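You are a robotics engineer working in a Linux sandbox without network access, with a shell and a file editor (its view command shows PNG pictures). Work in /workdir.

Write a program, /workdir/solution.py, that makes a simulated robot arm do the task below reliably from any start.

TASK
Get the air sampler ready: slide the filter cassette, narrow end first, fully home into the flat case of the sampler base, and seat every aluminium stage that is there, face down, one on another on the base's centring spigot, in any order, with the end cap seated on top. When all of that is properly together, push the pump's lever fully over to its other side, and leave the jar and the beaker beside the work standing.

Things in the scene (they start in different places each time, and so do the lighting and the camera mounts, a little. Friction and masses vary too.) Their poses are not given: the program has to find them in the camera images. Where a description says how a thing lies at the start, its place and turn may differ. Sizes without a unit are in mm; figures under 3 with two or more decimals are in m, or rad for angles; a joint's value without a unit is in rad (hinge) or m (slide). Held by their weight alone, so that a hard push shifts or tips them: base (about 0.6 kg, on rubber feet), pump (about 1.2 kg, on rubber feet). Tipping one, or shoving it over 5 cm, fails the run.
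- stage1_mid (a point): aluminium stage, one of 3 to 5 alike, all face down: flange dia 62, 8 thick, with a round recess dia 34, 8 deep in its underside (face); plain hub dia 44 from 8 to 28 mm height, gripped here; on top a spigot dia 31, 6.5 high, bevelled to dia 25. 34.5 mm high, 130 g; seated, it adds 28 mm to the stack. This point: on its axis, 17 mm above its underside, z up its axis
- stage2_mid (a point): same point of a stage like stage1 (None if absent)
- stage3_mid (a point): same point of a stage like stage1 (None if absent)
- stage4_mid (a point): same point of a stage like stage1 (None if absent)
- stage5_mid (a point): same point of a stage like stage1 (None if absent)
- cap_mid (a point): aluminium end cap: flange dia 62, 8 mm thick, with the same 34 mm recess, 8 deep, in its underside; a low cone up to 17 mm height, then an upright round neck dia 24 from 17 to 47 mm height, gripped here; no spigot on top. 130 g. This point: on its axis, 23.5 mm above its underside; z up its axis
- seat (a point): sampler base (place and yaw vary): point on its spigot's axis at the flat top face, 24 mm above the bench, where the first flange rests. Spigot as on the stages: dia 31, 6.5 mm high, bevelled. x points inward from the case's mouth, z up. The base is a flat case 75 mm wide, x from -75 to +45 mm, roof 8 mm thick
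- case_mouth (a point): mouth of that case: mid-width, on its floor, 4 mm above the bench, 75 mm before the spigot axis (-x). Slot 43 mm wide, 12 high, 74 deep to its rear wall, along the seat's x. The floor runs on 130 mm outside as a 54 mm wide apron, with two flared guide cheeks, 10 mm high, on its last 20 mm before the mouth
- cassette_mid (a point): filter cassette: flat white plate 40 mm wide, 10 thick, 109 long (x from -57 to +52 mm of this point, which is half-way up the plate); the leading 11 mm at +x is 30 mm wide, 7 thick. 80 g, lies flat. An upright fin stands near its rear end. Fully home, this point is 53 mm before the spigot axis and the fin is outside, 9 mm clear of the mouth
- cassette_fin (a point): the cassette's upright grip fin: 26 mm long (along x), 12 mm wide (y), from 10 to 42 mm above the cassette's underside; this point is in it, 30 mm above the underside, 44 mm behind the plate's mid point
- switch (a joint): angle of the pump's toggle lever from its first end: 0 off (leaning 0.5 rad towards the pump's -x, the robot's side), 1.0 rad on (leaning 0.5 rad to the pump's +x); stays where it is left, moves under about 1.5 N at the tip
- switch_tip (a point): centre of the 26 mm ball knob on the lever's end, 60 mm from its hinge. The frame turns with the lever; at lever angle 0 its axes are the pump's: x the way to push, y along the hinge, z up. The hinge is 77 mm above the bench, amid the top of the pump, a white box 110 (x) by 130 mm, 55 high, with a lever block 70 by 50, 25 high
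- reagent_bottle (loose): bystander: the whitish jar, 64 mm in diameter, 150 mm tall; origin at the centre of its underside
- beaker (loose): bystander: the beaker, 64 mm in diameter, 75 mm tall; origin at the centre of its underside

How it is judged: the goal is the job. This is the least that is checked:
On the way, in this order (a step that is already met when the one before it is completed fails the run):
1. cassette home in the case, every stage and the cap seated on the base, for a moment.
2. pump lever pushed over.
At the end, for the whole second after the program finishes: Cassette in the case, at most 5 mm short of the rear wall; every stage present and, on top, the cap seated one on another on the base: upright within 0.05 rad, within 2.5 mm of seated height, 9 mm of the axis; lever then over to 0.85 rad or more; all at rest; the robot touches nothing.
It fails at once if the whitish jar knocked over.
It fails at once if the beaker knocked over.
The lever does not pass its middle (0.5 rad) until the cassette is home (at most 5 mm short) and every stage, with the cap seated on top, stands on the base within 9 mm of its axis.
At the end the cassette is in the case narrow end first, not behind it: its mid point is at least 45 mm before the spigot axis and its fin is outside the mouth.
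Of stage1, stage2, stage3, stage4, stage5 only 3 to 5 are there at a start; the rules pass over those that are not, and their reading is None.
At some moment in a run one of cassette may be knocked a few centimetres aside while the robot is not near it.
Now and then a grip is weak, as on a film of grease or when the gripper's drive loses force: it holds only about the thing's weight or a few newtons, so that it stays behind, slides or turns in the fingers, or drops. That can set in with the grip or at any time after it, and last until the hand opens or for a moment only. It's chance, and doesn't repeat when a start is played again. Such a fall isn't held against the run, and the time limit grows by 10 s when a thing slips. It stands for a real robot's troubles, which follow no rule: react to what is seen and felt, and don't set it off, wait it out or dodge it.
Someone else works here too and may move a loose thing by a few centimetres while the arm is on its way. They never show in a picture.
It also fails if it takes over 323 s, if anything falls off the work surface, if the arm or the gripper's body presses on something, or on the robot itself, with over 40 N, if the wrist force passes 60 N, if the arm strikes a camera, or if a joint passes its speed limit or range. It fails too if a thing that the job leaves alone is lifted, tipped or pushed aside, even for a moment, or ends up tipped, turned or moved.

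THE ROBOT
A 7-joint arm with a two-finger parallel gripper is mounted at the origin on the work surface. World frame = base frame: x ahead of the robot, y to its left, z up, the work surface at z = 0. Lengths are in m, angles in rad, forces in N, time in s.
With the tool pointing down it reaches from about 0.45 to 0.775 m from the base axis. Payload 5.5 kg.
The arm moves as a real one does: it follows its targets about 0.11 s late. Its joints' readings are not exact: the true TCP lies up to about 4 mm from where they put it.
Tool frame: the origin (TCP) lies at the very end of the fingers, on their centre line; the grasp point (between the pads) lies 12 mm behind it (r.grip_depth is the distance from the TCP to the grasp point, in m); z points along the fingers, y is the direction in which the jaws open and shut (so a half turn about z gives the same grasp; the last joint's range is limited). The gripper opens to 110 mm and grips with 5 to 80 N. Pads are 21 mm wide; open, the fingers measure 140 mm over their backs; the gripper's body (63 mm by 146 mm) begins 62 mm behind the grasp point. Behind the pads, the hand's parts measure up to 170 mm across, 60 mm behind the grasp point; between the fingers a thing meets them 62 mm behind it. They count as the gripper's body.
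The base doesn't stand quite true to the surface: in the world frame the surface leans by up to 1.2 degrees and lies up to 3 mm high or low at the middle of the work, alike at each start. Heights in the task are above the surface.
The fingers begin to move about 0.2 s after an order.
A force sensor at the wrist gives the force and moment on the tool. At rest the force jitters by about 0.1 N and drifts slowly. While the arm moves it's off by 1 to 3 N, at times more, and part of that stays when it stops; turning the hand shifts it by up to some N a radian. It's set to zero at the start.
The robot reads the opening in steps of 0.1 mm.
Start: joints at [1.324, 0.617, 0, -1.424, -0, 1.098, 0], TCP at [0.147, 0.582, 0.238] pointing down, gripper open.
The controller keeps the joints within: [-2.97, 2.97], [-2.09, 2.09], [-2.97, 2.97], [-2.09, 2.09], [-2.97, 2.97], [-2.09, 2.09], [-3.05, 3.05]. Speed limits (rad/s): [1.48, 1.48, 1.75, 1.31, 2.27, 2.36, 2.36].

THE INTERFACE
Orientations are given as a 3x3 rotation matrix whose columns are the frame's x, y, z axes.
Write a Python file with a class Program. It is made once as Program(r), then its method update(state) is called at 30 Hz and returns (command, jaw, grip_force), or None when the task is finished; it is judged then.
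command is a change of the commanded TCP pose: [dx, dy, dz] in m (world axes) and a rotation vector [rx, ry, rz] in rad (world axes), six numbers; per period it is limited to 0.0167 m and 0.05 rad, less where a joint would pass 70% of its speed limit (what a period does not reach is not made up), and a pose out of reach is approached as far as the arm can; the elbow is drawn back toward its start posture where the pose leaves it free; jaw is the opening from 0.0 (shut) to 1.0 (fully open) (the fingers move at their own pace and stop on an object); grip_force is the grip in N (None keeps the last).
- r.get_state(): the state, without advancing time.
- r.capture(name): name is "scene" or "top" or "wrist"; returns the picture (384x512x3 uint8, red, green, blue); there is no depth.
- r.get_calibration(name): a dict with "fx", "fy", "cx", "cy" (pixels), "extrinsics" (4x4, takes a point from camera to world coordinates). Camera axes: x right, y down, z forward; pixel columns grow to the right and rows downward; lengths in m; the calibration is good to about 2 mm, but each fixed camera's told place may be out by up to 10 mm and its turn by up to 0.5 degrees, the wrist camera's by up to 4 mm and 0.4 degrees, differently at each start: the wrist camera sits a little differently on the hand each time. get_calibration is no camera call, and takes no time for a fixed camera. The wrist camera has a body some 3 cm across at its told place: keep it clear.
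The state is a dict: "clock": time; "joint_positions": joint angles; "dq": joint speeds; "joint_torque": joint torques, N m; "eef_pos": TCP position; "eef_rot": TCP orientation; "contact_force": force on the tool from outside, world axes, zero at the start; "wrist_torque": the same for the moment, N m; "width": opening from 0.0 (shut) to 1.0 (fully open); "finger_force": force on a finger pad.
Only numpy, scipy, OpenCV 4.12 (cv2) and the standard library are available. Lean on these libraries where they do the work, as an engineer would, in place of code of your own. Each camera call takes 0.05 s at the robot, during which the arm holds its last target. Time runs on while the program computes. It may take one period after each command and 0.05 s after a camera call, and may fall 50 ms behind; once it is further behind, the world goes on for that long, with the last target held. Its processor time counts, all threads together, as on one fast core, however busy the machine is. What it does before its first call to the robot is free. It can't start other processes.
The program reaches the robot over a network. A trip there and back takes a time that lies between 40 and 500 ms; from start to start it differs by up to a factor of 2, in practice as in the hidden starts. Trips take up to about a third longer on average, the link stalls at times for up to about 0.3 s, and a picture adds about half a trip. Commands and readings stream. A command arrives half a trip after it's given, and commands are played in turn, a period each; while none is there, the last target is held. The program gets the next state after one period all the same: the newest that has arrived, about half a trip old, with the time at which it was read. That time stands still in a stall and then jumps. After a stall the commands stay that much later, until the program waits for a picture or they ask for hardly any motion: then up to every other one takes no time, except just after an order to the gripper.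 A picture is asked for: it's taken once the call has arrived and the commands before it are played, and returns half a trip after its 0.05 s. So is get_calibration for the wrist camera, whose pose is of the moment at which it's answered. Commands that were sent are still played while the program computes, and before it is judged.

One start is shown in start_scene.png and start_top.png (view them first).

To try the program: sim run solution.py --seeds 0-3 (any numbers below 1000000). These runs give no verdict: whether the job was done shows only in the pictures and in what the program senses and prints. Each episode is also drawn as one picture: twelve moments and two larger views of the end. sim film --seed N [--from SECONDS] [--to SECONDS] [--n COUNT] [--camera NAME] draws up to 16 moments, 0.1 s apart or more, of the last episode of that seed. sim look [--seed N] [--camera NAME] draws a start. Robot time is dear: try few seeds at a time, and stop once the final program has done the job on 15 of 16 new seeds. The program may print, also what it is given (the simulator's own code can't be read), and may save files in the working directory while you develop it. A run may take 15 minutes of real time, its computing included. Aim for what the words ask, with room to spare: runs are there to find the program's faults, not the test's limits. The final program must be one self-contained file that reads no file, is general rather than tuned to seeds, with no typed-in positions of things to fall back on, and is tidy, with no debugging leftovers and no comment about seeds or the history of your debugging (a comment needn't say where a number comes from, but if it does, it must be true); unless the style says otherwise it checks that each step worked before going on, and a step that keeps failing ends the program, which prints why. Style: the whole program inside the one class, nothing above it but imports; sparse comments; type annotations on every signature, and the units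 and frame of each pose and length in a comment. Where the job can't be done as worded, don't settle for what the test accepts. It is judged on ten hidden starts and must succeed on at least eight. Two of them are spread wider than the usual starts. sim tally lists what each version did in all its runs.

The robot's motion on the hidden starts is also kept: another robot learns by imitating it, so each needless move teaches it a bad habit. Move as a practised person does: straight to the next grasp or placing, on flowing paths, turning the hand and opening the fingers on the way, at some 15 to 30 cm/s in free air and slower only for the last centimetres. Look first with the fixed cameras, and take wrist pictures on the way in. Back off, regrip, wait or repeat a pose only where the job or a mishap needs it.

View /workdir/start_scene.png

View /workdir/start_top.png

```bash
cd /workdir; ls -la; sim --help; sim run --help; sim look --help; sim film --help; python3 -V; nproc; python3 -c "import scipy,numpy,cv2;print(scipy.__version__,numpy.__version__,cv2.__version__)"
```

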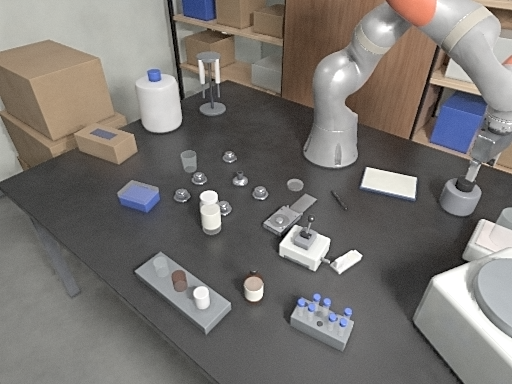

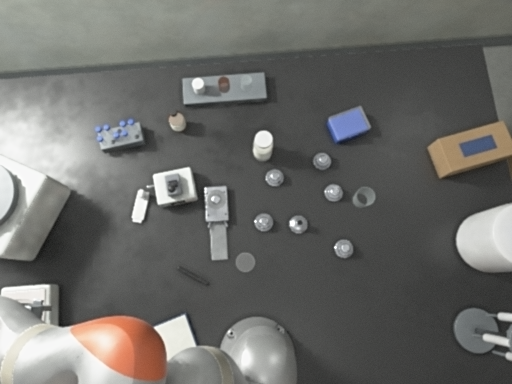

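```text
total 548
drwxr-xr-x  3 agent agent   4096 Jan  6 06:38 .
drwxr-xr-x 23 root  root    4096 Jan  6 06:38 ..
drwxr-xr-x  2 agent agent   4096 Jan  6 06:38 pics
-rw-r--r--  1 agent agent 299190 Jan  1  1970 start_scene.png
-rw-r--r--  1 agent agent 244426 Jan  1  1970 start_top.png
usage: sim [-h] {run,look,film,tally} ...

positional arguments:
  {run,look,film,tally}

options:
  -h, --help            show this help message and exit
usage: sim run [-h] [--seeds SEEDS] [--film] program

positional arguments:
  program

options:
  -h, --help     show this help message and exit
  --seeds SEEDS
  --film
usage: sim look [-h] [--seed SEED] [--camera CAMERA]

options:
  -h, --help       show this help message and exit
  --seed SEED
  --camera CAMERA
usage: sim film [-h] [--seed SEED] [--from START] [--to STOP] [--n N]
                [--camera CAMERA]

options:
  -h, --help       show this help message and exit
  --seed SEED
  --from START
  --to STOP
  --n N
  --camera CAMERA
Python 3.13.15
4
1.16.1 2.3.5 4.12.0
```

```bash
cd /workdir; ls pics; for s in 0 1 2 3; do sim look --seed $s --camera top; done; sim look --seed 0 --camera wrist; sim look --seed 0; ls -la pics; sim tally
```

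```text
picture: /workdir/pics/look_1.png
picture: /workdir/pics/look_2.png
picture: /workdir/pics/look_3.png
picture: /workdir/pics/look_4.png
picture: /workdir/pics/look_5.png
picture: /workdir/pics/look_6.png
total 1480
drwxr-xr-x 2 agent agent   4096 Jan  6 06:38 .
drwxr-xr-x 3 agent agent   4096 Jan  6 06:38 ..
-rw-r--r-- 1 agent agent 239988 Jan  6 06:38 look_1.png
-rw-r--r-- 1 agent agent 241681 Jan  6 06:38 look_2.png
-rw-r--r-- 1 agent agent 236374 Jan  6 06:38 look_3.png
-rw-r--r-- 1 agent agent 238255 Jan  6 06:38 look_4.png
-rw-r--r-- 1 agent agent 235726 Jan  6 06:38 look_5.png
-rw-r--r-- 1 agent agent 301145 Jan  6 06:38 look_6.png
no runs yet
```

```bash
cd /workdir; mkdir -p dev/data; cat > dev/cap.py <<'E'
import numpy as np, pickle, time, glob
class Program:
    def __init__(s,r):
        s.r=r
        d={}
        d['st']=r.get_state()
        for n in ('top','scene','wrist'):
            d[n]=r.capture(n); d[n+'_cal']=r.get_calibration(n)
            print(n,r.get_state()['clock'])
        k=len(glob.glob('/workdir/dev/data/start_*.pkl'))
        pickle.dump(d,open(f'/workdir/dev/data/start_{k}.pkl','wb'))
        if k==0:
            print(d['st'],[ (n,d[n+'_cal']) for n in ('top','scene','wrist')],r.grip_depth, dir(r))
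    def update(s,st): return None
E
time sim run dev/cap.py --seeds 0-0; ls dev/data pics
```

View /workdir/pics/look_5.png

```text
seed 0: ran (2.05 s)
  peaks (forces smoothed over 0.04 s; joint_speed as a share of its limit): {'wrist_N': 0.04, 'joint_speed': 0.0}
  printed:
    top 0.1583
    scene 0.375
    wrist 0.7
    {'clock': 0.0, 'joint_positions': array([ 1.32399698e+00,  6.17298521e-01,  5.71035596e-06, -1.42439847e+00,
           -1.11788051e-07,  1.09829189e+00,  5.67077847e-06]), 'dq': array([-0.00107843, -0.00042215, -0.00084381, -0.00034112,  0.00045974,
            0.00115732,  0.00013873]), 'joint_torque': array([-1.08067130e+00, -6.00699446e+01, -9.30287905e-01,  2.48195063e+01,
           -6.90132682e-01, -2.20902645e-02,  5.17514816e-02]), 'eef_pos': array([0.14658496, 0.5818486 , 0.23751168]), 'eef_rot': array([[-2.44302169e-01, -9.69699077e-01,  3.88689012e-04],
           [-9.69697828e-01,  2.44302478e-01,  1.55596537e-03],
           [-1.60377587e-03,  3.21482390e-06, -9.99998714e-01]]), 'contact_force': array([0., 0., 0.]), 'wrist_torque': array([-0.00286695, -0.00185445, -0.00431235]), 'finger_force': 0.0, 'width': 0.9996923076923077} [('top', {'fx': 426.4386006892956, 'fy': 426.4386006892956, 'cx': 248.42430370040165, 'cy': 193.43331085781963, 'extrinsics': array([[-2.41521638e-02, -9.78079786e-01,  2.06825058e-01,
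             2.37310171e-01],
           [-9.99707805e-01,  2.34251105e-02, -5.96387870e-03,
            -1.34525792e-02],
           [ 9.88249364e-04, -2.06908666e-01, -9.78359764e-01,
             1.44482668e+00],
           [ 0.00000000e+00,  0.00000000e+00,  0.00000000e+00,
             1.00000000e+00]])}), ('scene', {'fx': 367.54718999982396, 'fy': 367.54718999982396, 'cx': 254.23045913086924, 'cy': 188.67543677862105, 'extrinsics': array([[-0.6328578 ,  0.47815619, -0.60898085,  1.30753848],
           [ 0.77400151,  0.41132826, -0.48138417,  0.63457192],
           [ 0.02031422, -0.77599982, -0.63040591,  0.93264714],
           [ 0.        ,  0.        ,  0.        ,  1.        ]])}), ('wrist', {'fx': 267.4692144348916, 'fy': 267.4692144348916, 'cx': 260.25687847196355, 'cy': 190.51153982673864, 'extrinsics': array([[ 9.69674187e-01, -2.35275373e-01, -6.61624528e-02,
             1.51378929e-01],
           [-2.44399572e-01, -9.34463749e-01, -2.58933102e-01,
             6.52020389e-01],
           [-9.05831604e-04,  2.67250820e-01, -9.63626576e-01,
             3.75186309e-01],
           [ 0.00000000e+00,  0.00000000e+00,  0.00000000e+00,
             1.00000000e+00]])})] 0.0125 ['IKError', '__class__', '__delattr__', '__dict__', '__dir__', '__doc__', '__eq__', '__format__', '__ge__', '__getattribute__', '__getstate__', '__gt__', '__hash__', '__init__', '__init_subclass__', '__le__', '__lt__', '__module__', '__ne__', '__new__', '__reduce__', '__reduce_ex__', '__repr__', '__setattr__', '__sizeof__', '__str__', '__subclasshook__', '__weakref__', 'capture', 'get_calibration', 'get_state', 'grip_depth']
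1 run
dev/data:
start_0.pkl

pics:
look_1.png
look_2.png
look_3.png
look_4.png
look_5.png
look_6.png

real	0m5.239s
user	0m0.035s
sys	0m0.012s
```

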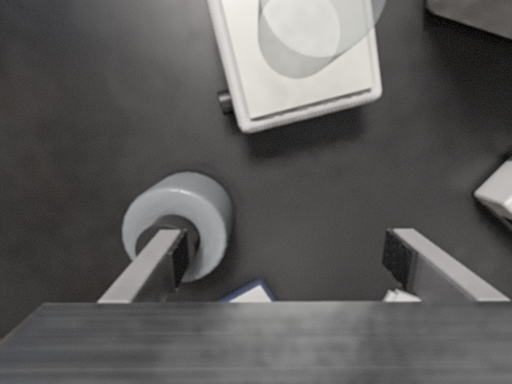

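```bash
cd /workdir; time sim run dev/cap.py --seeds 1-23 | grep -v -e peaks -e printed | paste - - - - ; cat > dev/mont.py <<'E'
import pickle,cv2,numpy as np,sys
cam=sys.argv[1]; ks=[int(a) for a in sys.argv[2:]]
ims=[]
for k in ks:
    d=pickle.load(open(f'dev/data/start_{k}.pkl','rb'))
    im=d[cam][:,:,::-1]
    im=im[70:330,90:430] if cam=='top' else im[100:340,100:420]
    im=cv2.resize(im,None,fx=2,fy=2,interpolation=cv2.INTER_CUBIC)
    cv2.putText(im,str(k),(5,20),0,0.7,(0,255,255),2); ims.append(im)
rows=[np.hstack(ims[i:i+3]) for i in range(0,len(ims),3)]
cv2.imwrite('dev/m.png',np.vstack(rows))
E
python3 dev/mont.py top 0 1 2 3 4 5 6 7 8
```

View /workdir/dev/m.png

```text
seed 1: ran (2.03 s)	    top 0.1667	    scene 0.35	    wrist 0.6833
seed 2: ran (2.25 s)	    top 0.2417	    scene 0.4833	    wrist 0.8833
seed 3: ran (1.92 s)	    top 0.1333	    scene 0.3167	    wrist 0.5833
seed 4: ran (2.22 s)	    top 0.2	    scene 0.475	    wrist 0.85
seed 5: ran (2.08 s)	    top 0.1167	    scene 0.4833	    wrist 0.7417
seed 6: ran (2.08 s)	    top 0.1667	    scene 0.3917	    wrist 0.7333
seed 7: ran (2.18 s)	    top 0.1917	    scene 0.4333	    wrist 0.8
seed 8: ran (2.04 s)	    top 0.175	    scene 0.4083	    wrist 0.7
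seed 9: ran (1.9 s)	    top 0.125	    scene 0.3	    wrist 0.55
seed 10: ran (2.07 s)	    top 0.1667	    scene 0.375	    wrist 0.7167
seed 11: ran (2.1 s)	    top 0.1667	    scene 0.35	    wrist 0.7417
seed 12: ran (2.17 s)	    top 0.15	    scene 0.4333	    wrist 0.8083
seed 13: ran (1.95 s)	    top 0.1167	    scene 0.325	    wrist 0.6083
seed 14: ran (2.26 s)	    top 0.1917	    scene 0.4417	    wrist 0.9
seed 15: ran (2.02 s)	    top 0.15	    scene 0.3583	    wrist 0.6667
seed 16: ran (1.89 s)	    top 0.15	    scene 0.3083	    wrist 0.5583
seed 17: ran (1.88 s)	    top 0.1333	    scene 0.3	    wrist 0.55
seed 18: ran (2.15 s)	    top 0.1917	    scene 0.4167	    wrist 0.7833
seed 19: ran (2.12 s)	    top 0.2583	    scene 0.4583	    wrist 0.7583
seed 20: ran (1.89 s)	    top 0.15	    scene 0.3083	    wrist 0.55
seed 21: ran (1.92 s)	    top 0.1333	    scene 0.3167	    wrist 0.5833
seed 22: ran (2.16 s)	    top 0.2	    scene 0.4417	    wrist 0.7833
seed 23: ran (1.92 s)	    top 0.1417	    scene 0.3167	    wrist 0.5833
23 run			

real	0m34.431s
user	0m0.055s
sys	0m0.017s
```

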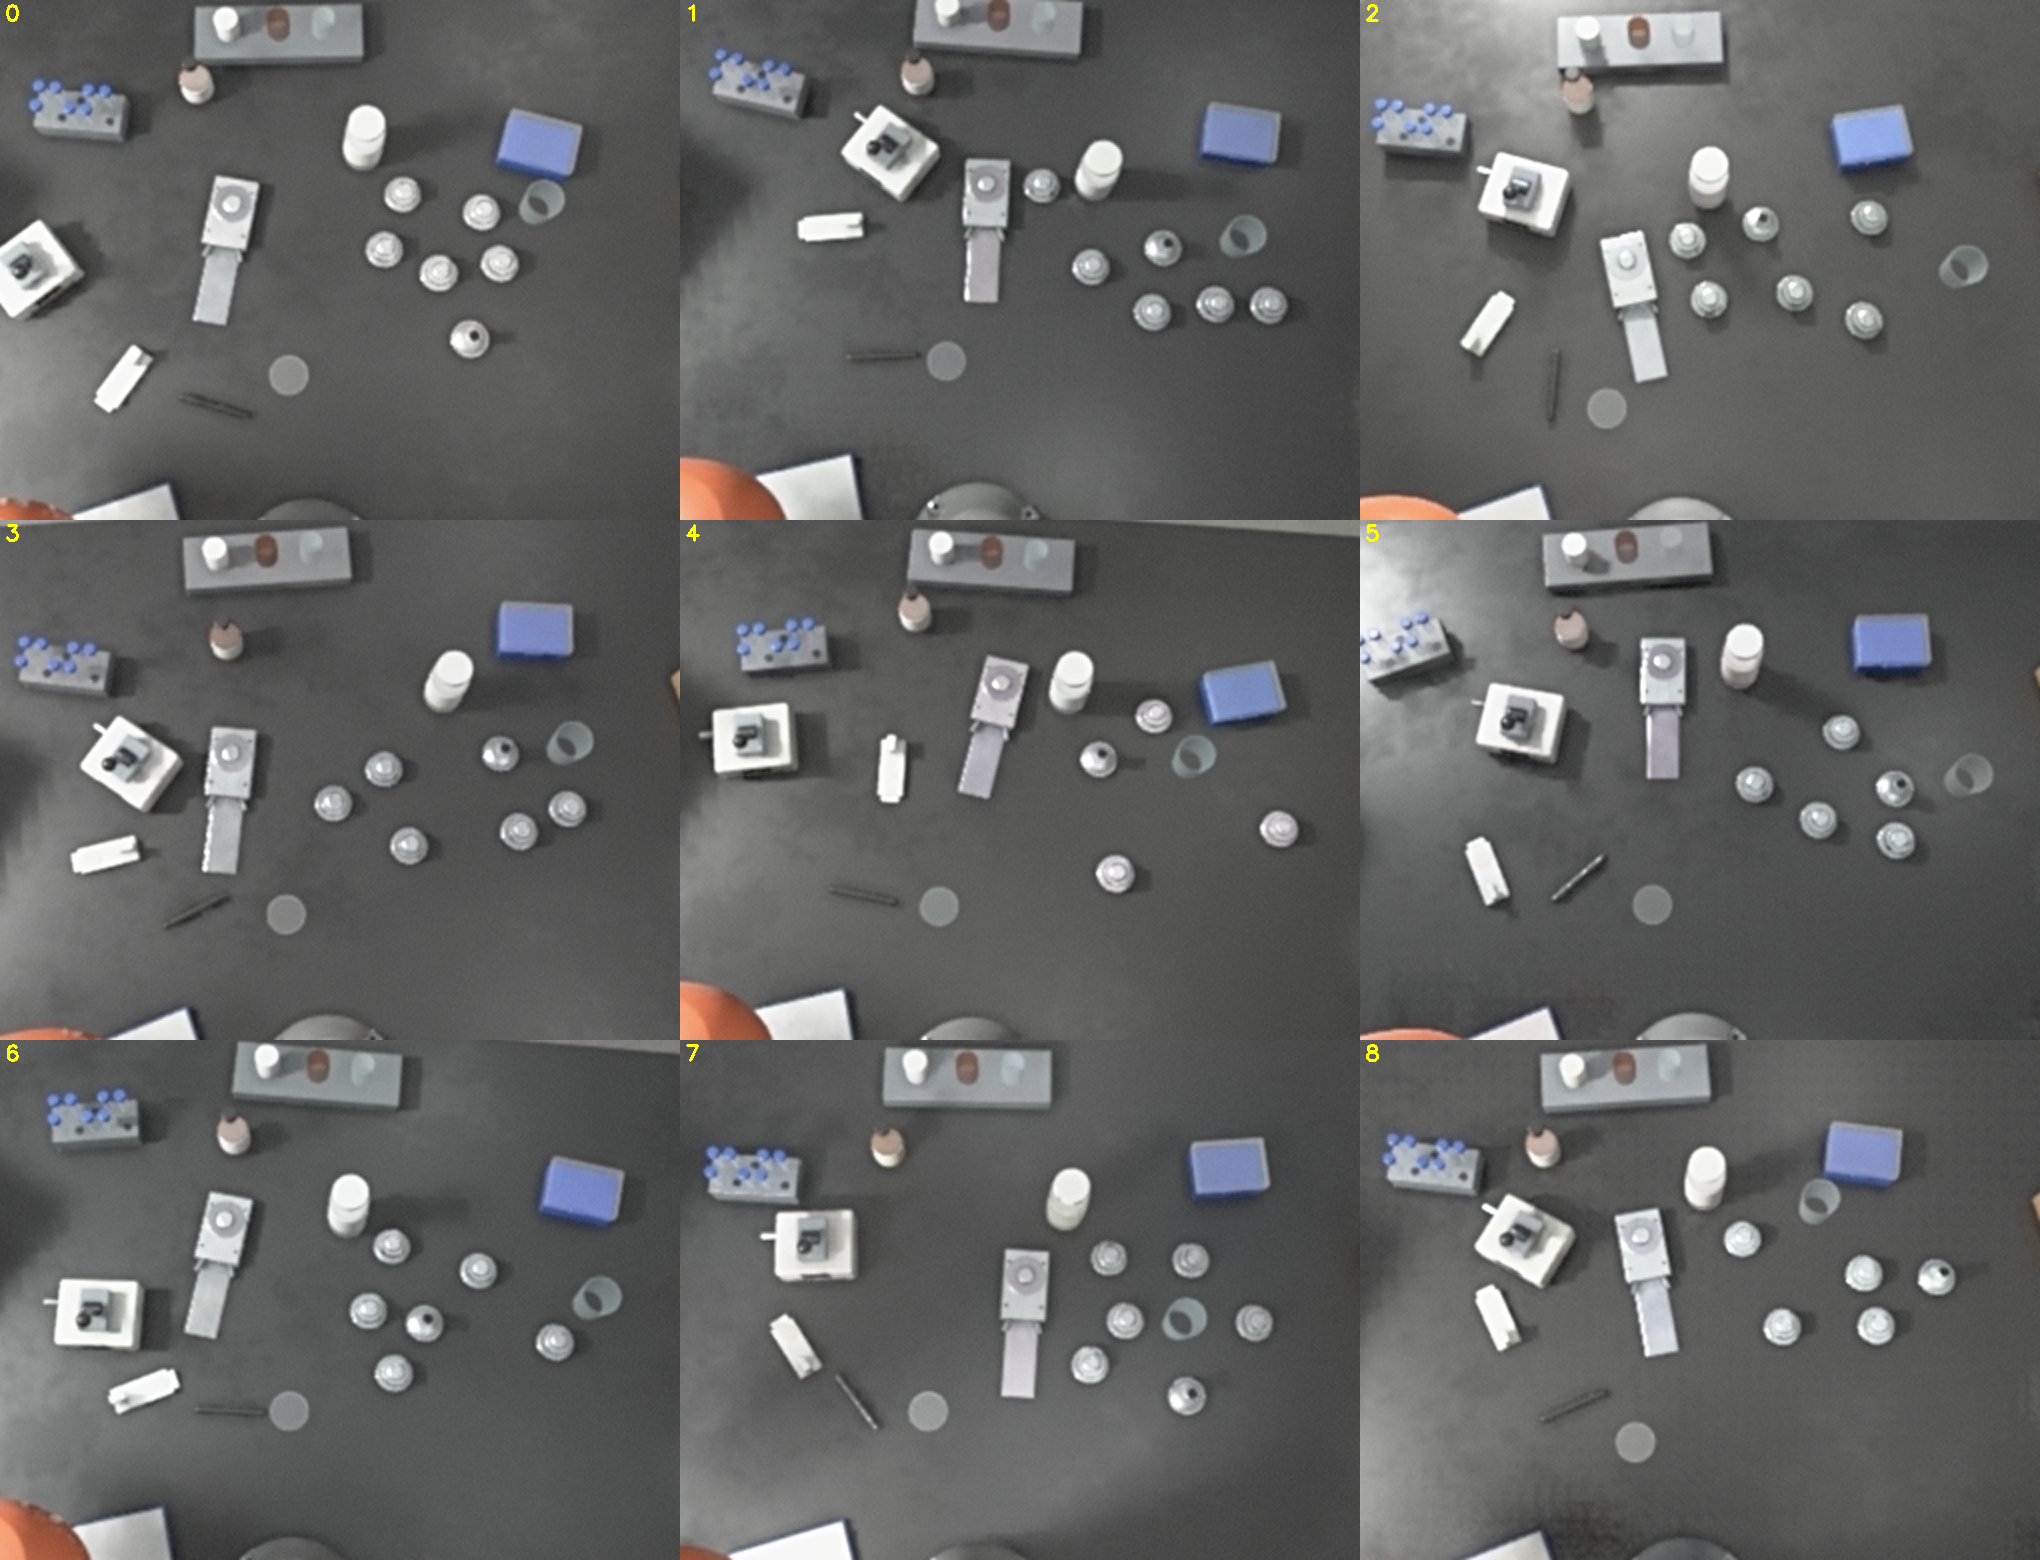

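```bash
cd /workdir; python3 dev/mont.py top 9 10 11 12 13 14 15 16 17; cp dev/m.png dev/m1.png;  python3 dev/mont.py top 18 19 20 21 22 23; cp dev/m.png dev/m2.png; python3 dev/mont.py scene 0 1 2 3 4 5 6 7 8
```

View /workdir/dev/m1.png

View /workdir/dev/m2.png

View /workdir/dev/m.png

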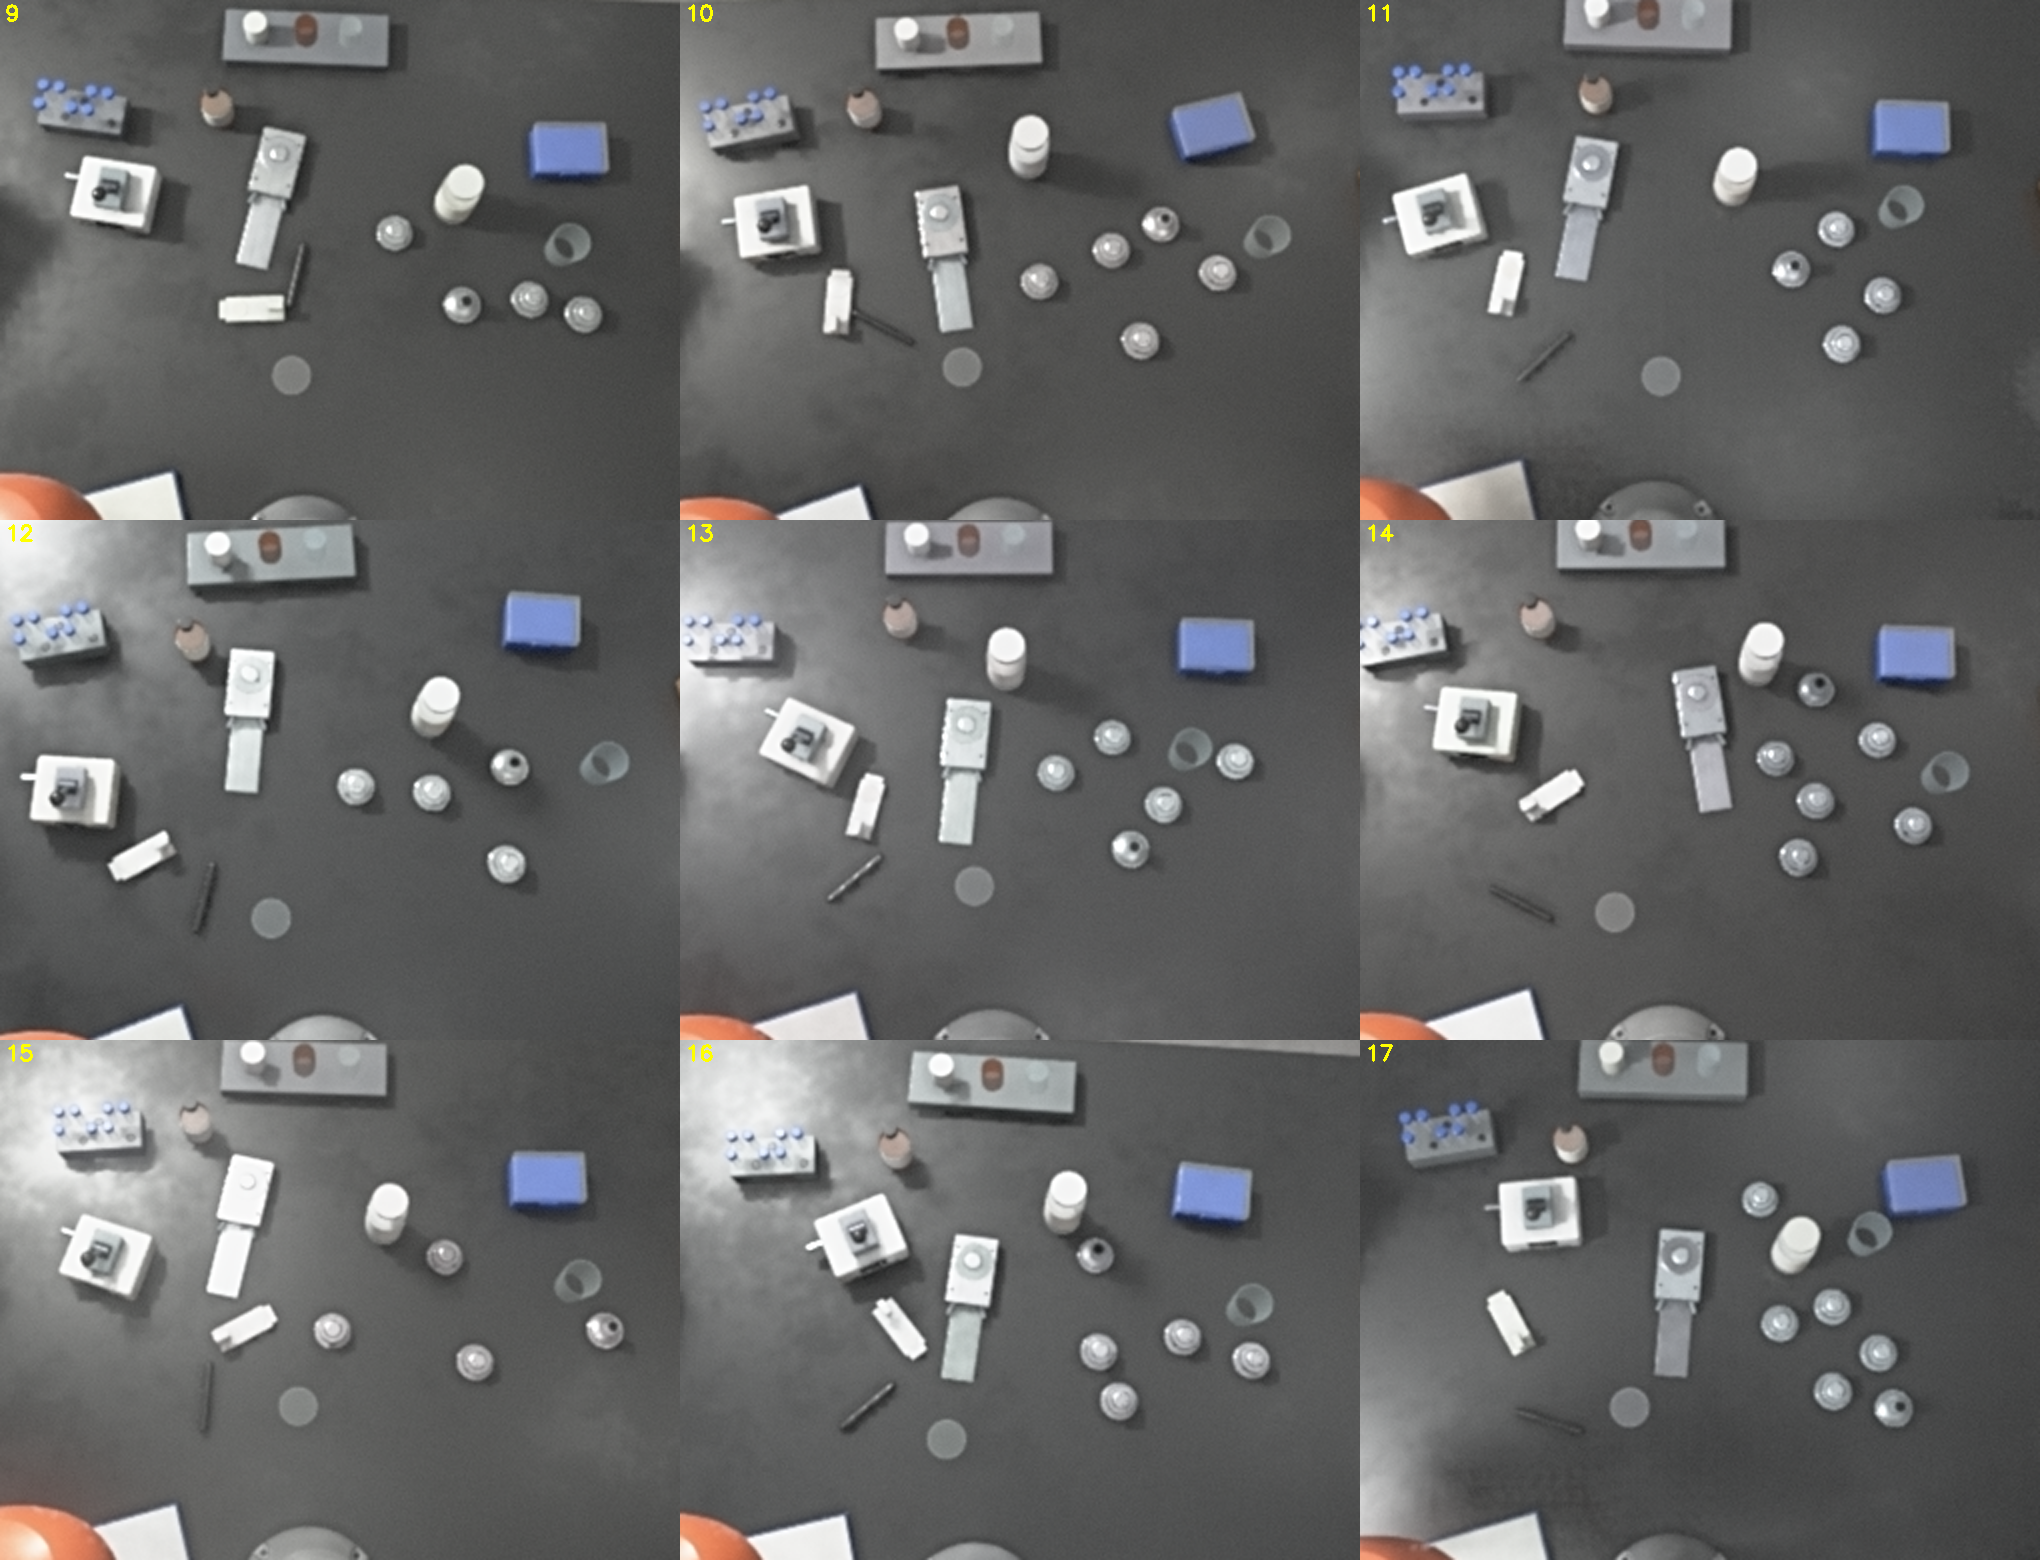

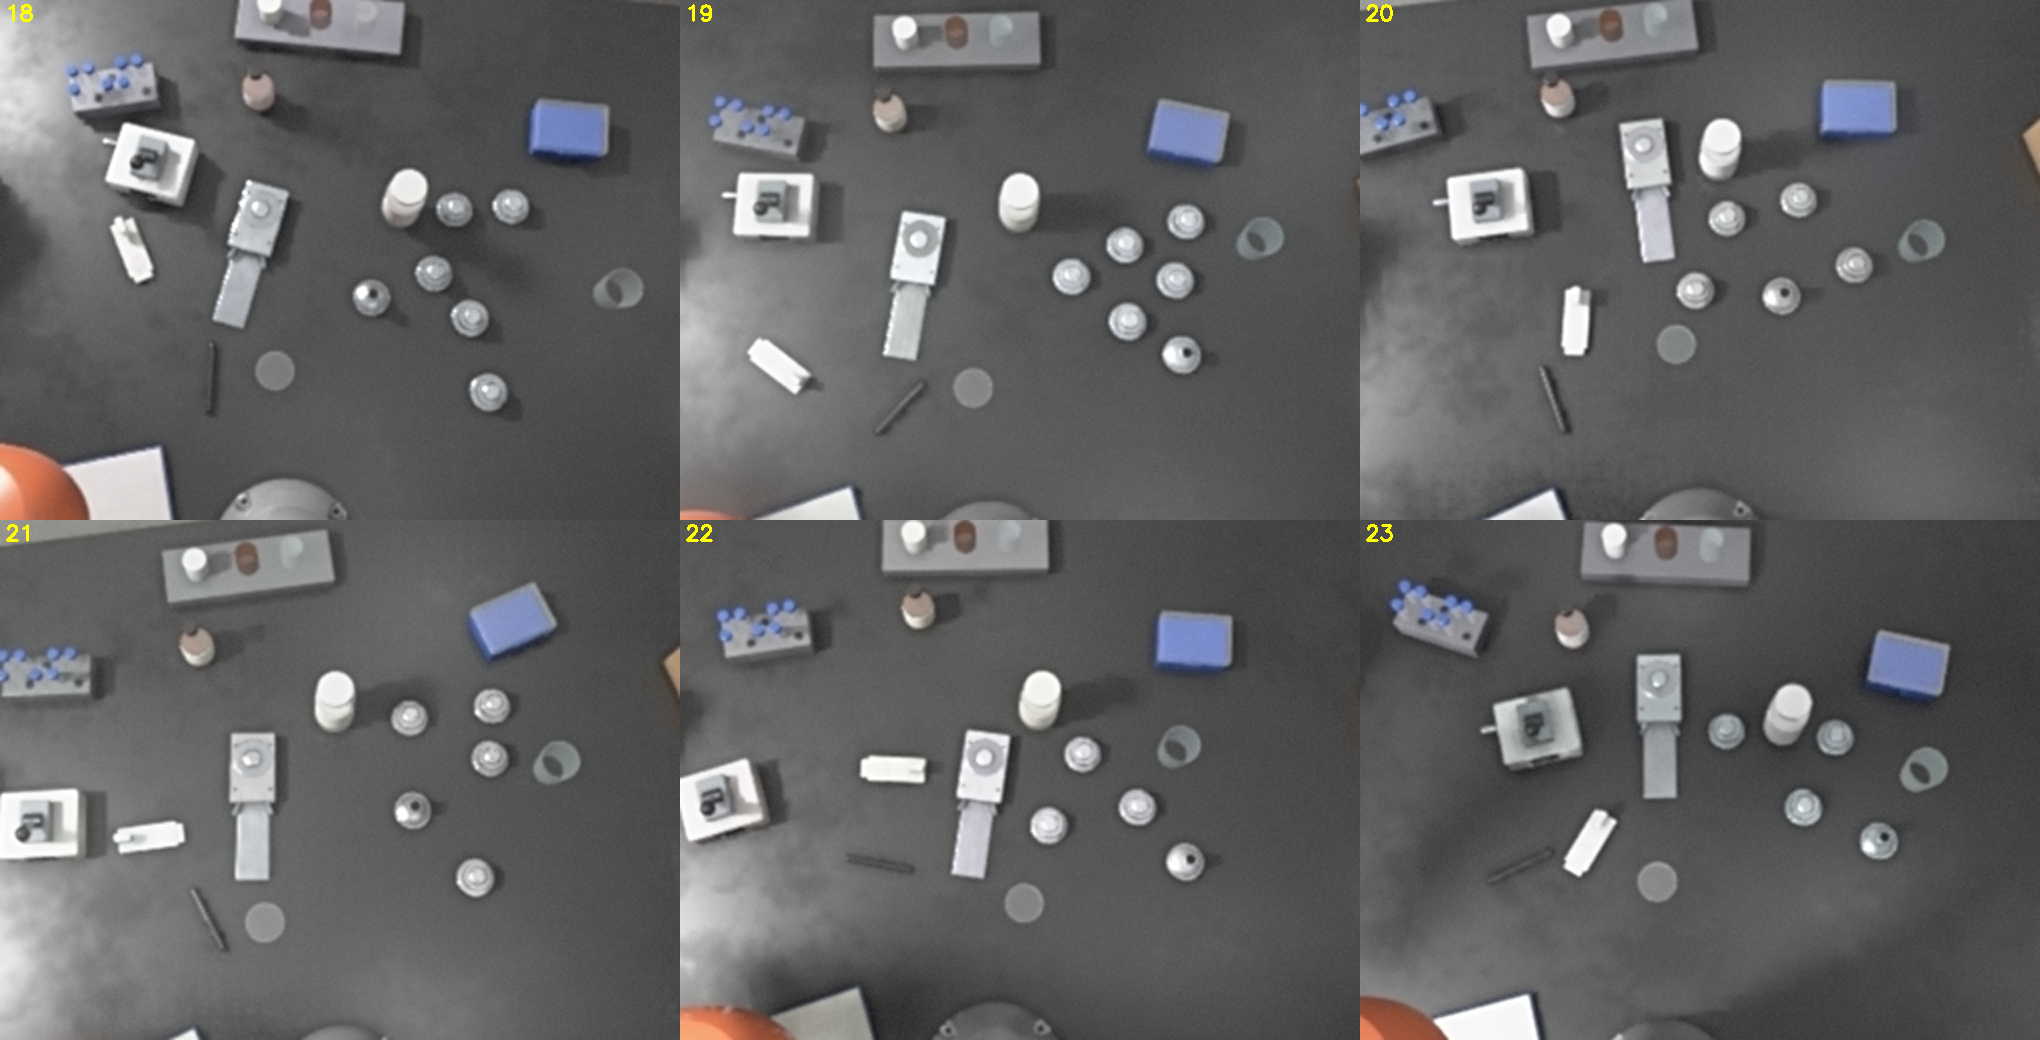

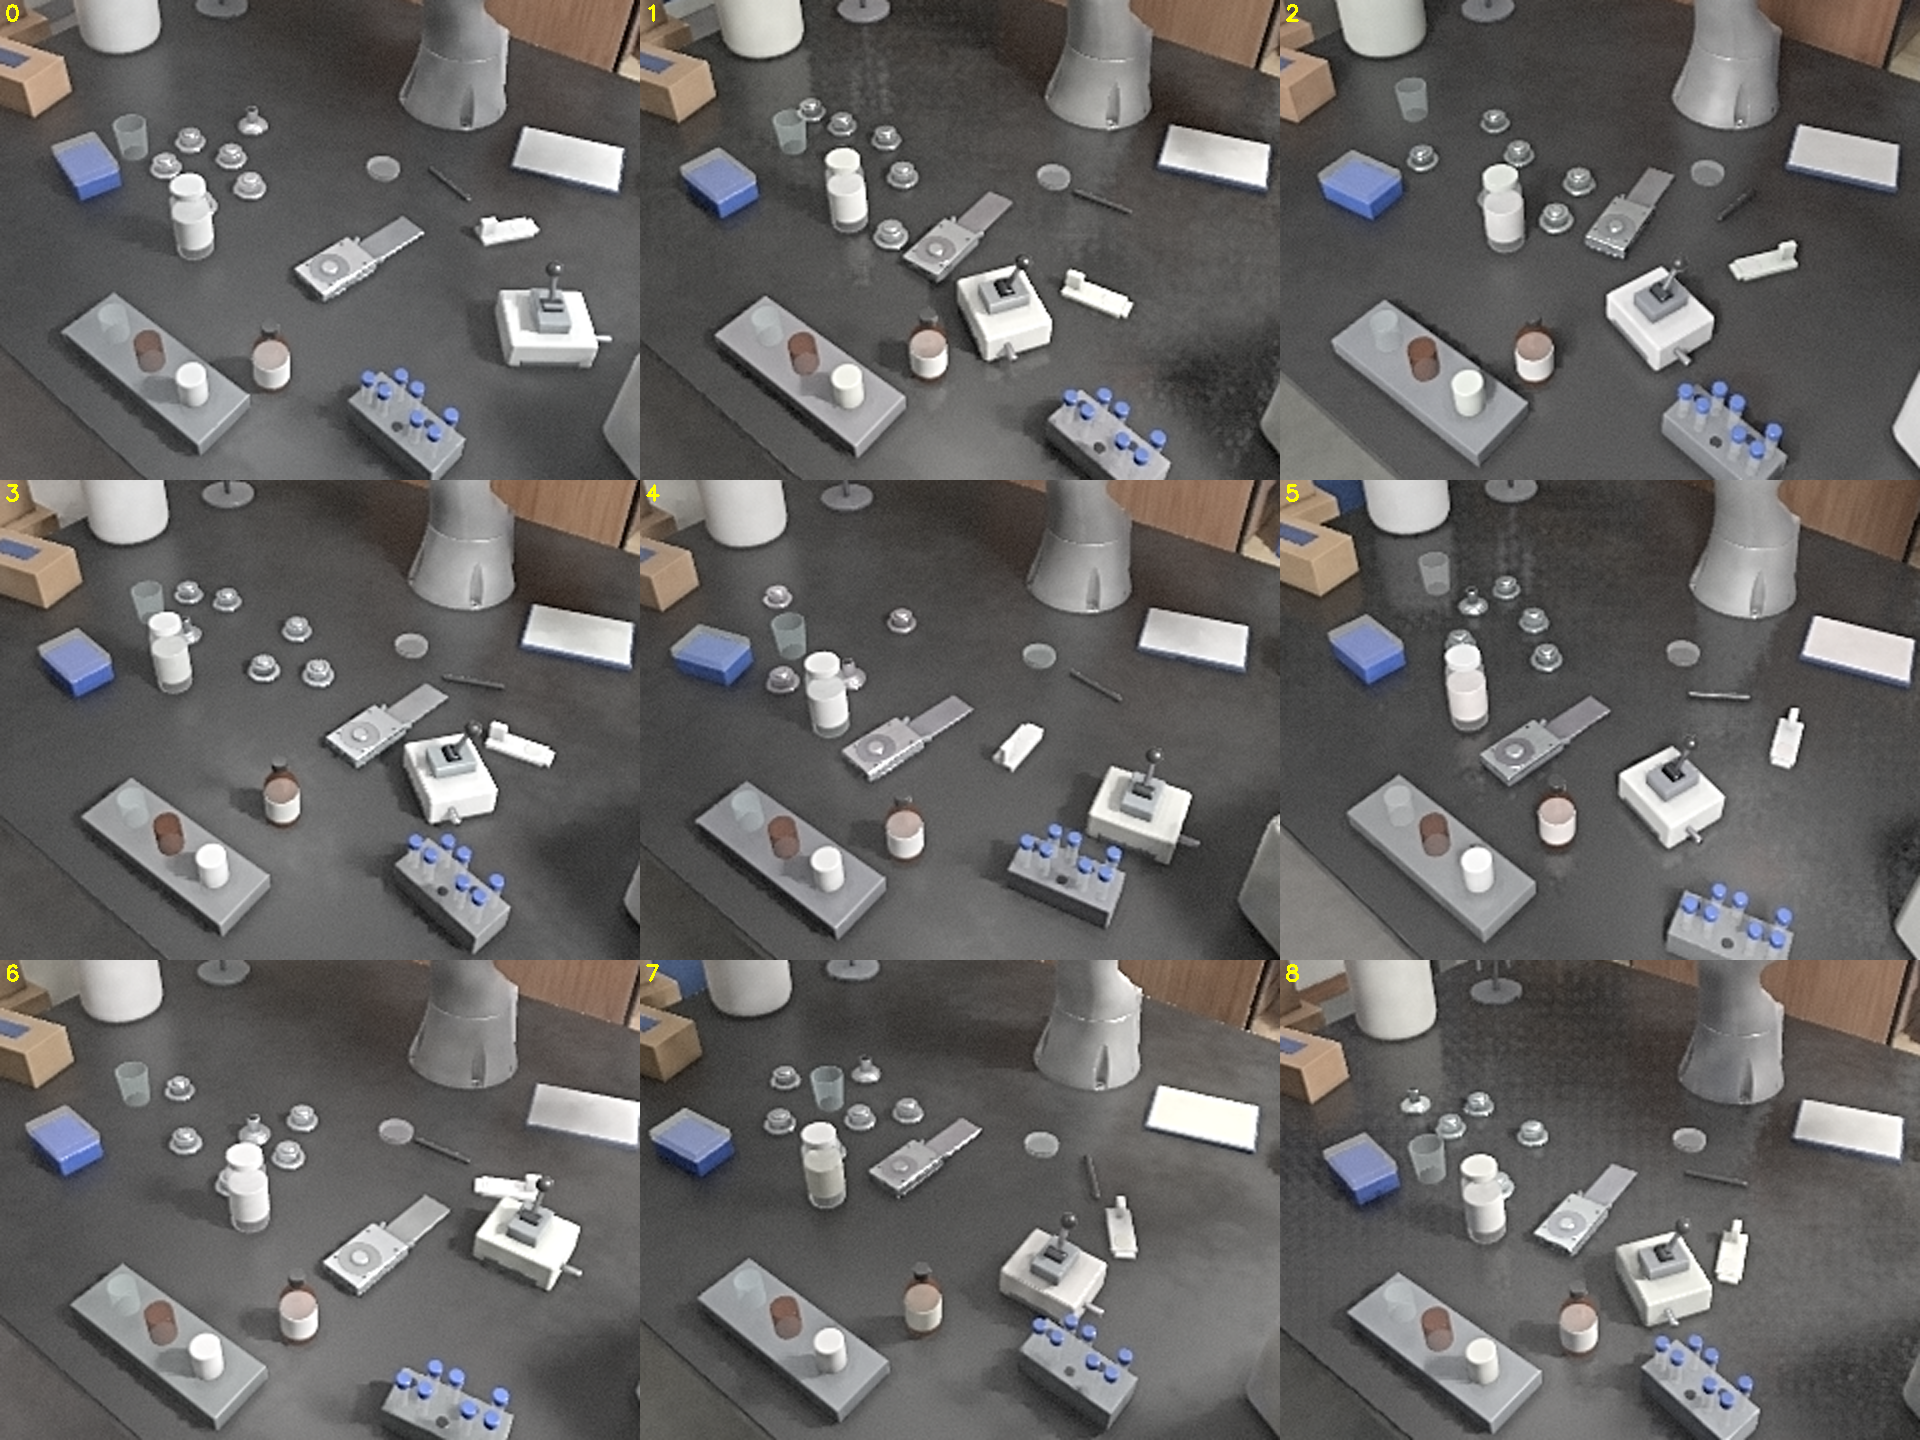

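```bash
cd /workdir; cat > dev/bp.py <<'E'
import pickle,numpy as np
d=pickle.load(open('dev/data/start_0.pkl','rb'));c=d['top_cal'];T=c['extrinsics']
def bp(u,v,z):
    u=u/2+90;v=v/2+70
    r=T[:3,:3]@[(u-c['cx'])/c['fx'],(v-c['cy'])/c['fy'],1];return (T[:3,3]+r*(z-T[2,3])/r[2]).round(3)
for n,p in dict(seat=(231,204,.03),apron=(210,322,0),cas=(124,378,.01),fin=(138,358,.04),s1=(384,249,.01),s2=(438,272,.01),s3=(499,263,.01),cap=(469,339,.01),jar=(367,123,.15),pump=(32,270,.055),dish=(289,375,.01)).items(): print(n,bp(*p))
for k in range(24):
    d=pickle.load(open(f'dev/data/start_{k}.pkl','rb'));s=d['st'];c=d['wrist_cal'];T=c['extrinsics']
    from scipy.spatial.transform import Rotation as R
    print(k,(s['eef_rot'].T@(T[:3,3]-s['eef_pos'])*1e3).round(1),R.from_matrix(s['eef_rot'].T@T[:3,:3]).as_euler('ZXY',degrees=True).round(2),round(c['fx'],1),round(c['cx'],1),round(c['cy'],1),s['eef_pos'].round(4), round(d['top_cal']['fx']))
E
python3 dev/bp.py
```

```text
seat [0.615 0.123 0.03 ]
apron [0.417 0.162 0.   ]
cas [0.325 0.304 0.01 ]
fin [0.355 0.275 0.04 ]
s1 [ 0.534 -0.137  0.01 ]
s2 [ 0.492 -0.228  0.01 ]
s3 [ 0.505 -0.333  0.01 ]
cap [ 0.376 -0.274  0.01 ]
jar [ 0.712 -0.107  0.15 ]
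pump [0.503 0.45  0.055]
dish [0.324 0.029 0.01 ]
0 [ -69.4   12.5 -137.6] [-9.001e+01 -1.559e+01 -5.000e-02] 267.5 260.3 190.5 [0.1466 0.5818 0.2375] 426
1 [ -69.4   12.5 -137.6] [-9.001e+01 -1.559e+01 -5.000e-02] 267.5 260.3 190.5 [0.1466 0.5818 0.2375] 426
2 [ -69.4   12.5 -137.6] [-9.001e+01 -1.559e+01 -5.000e-02] 267.5 260.3 190.5 [0.1466 0.5818 0.2375] 426
3 [ -69.4   12.5 -137.6] [-9.001e+01 -1.559e+01 -5.000e-02] 267.5 260.3 190.5 [0.1466 0.5818 0.2375] 426
4 [ -69.4   12.5 -137.6] [-9.001e+01 -1.559e+01 -5.000e-02] 267.5 260.3 190.5 [0.1466 0.5818 0.2375] 426
5 [ -69.4   12.5 -137.6] [-9.001e+01 -1.559e+01 -5.000e-02] 267.5 260.3 190.5 [0.1466 0.5818 0.2375] 426
6 [ -69.4   12.5 -137.6] [-9.001e+01 -1.559e+01 -5.000e-02] 267.5 260.3 190.5 [0.1466 0.5818 0.2375] 426
7 [ -69.4   12.5 -137.6] [-9.001e+01 -1.559e+01 -5.000e-02] 267.5 260.3 190.5 [0.1466 0.5818 0.2375] 426
8 [ -69.4   12.5 -137.6] [-9.001e+01 -1.559e+01 -5.000e-02] 267.5 260.3 190.5 [0.1466 0.5818 0.2375] 426
9 [ -69.4   12.5 -137.6] [-9.001e+01 -1.559e+01 -5.000e-02] 267.5 260.3 190.5 [0.1466 0.5818 0.2375] 426
10 [ -69.4   12.5 -137.6] [-9.001e+01 -1.559e+01 -5.000e-02] 267.5 260.3 190.5 [0.1466 0.5818 0.2375] 426
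11 [ -69.4   12.5 -137.6] [-9.001e+01 -1.559e+01 -5.000e-02] 267.5 260.3 190.5 [0.1466 0.5818 0.2375] 426
12 [ -69.4   12.5 -137.6] [-9.001e+01 -1.559e+01 -5.000e-02] 267.5 260.3 190.5 [0.1466 0.5818 0.2375] 426
13 [ -69.4   12.5 -137.6] [-9.001e+01 -1.559e+01 -5.000e-02] 267.5 260.3 190.5 [0.1466 0.5818 0.2375] 426
14 [ -69.4   12.5 -137.6] [-9.001e+01 -1.559e+01 -5.000e-02] 267.5 260.3 190.5 [0.1466 0.5818 0.2375] 426
15 [ -69.4   12.5 -137.6] [-9.001e+01 -1.559e+01 -5.000e-02] 267.5 260.3 190.5 [0.1466 0.5818 0.2375] 426
16 [ -69.4   12.5 -137.6] [-9.001e+01 -1.559e+01 -5.000e-02] 267.5 260.3 190.5 [0.1466 0.5818 0.2375] 426
17 [ -69.4   12.5 -137.6] [-9.001e+01 -1.559e+01 -5.000e-02] 267.5 260.3 190.5 [0.1466 0.5818 0.2375] 426
18 [ -69.4   12.5 -137.6] [-9.001e+01 -1.559e+01 -5.000e-02] 267.5 260.3 190.5 [0.1466 0.5818 0.2375] 426
19 [ -69.4   12.5 -137.6] [-9.001e+01 -1.559e+01 -5.000e-02] 267.5 260.3 190.5 [0.1466 0.5818 0.2375] 426
20 [ -69.4   12.5 -137.6] [-9.001e+01 -1.559e+01 -5.000e-02] 267.5 260.3 190.5 [0.1466 0.5818 0.2375] 426
21 [ -69.4   12.5 -137.6] [-9.001e+01 -1.559e+01 -5.000e-02] 267.5 260.3 190.5 [0.1466 0.5818 0.2375] 426
22 [ -69.4   12.5 -137.6] [-9.001e+01 -1.559e+01 -5.000e-02] 267.5 260.3 190.5 [0.1466 0.5818 0.2375] 426
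23 [ -69.4   12.5 -137.6] [-9.001e+01 -1.559e+01 -5.000e-02] 267.5 260.3 190.5 [0.1466 0.5818 0.2375] 426
```

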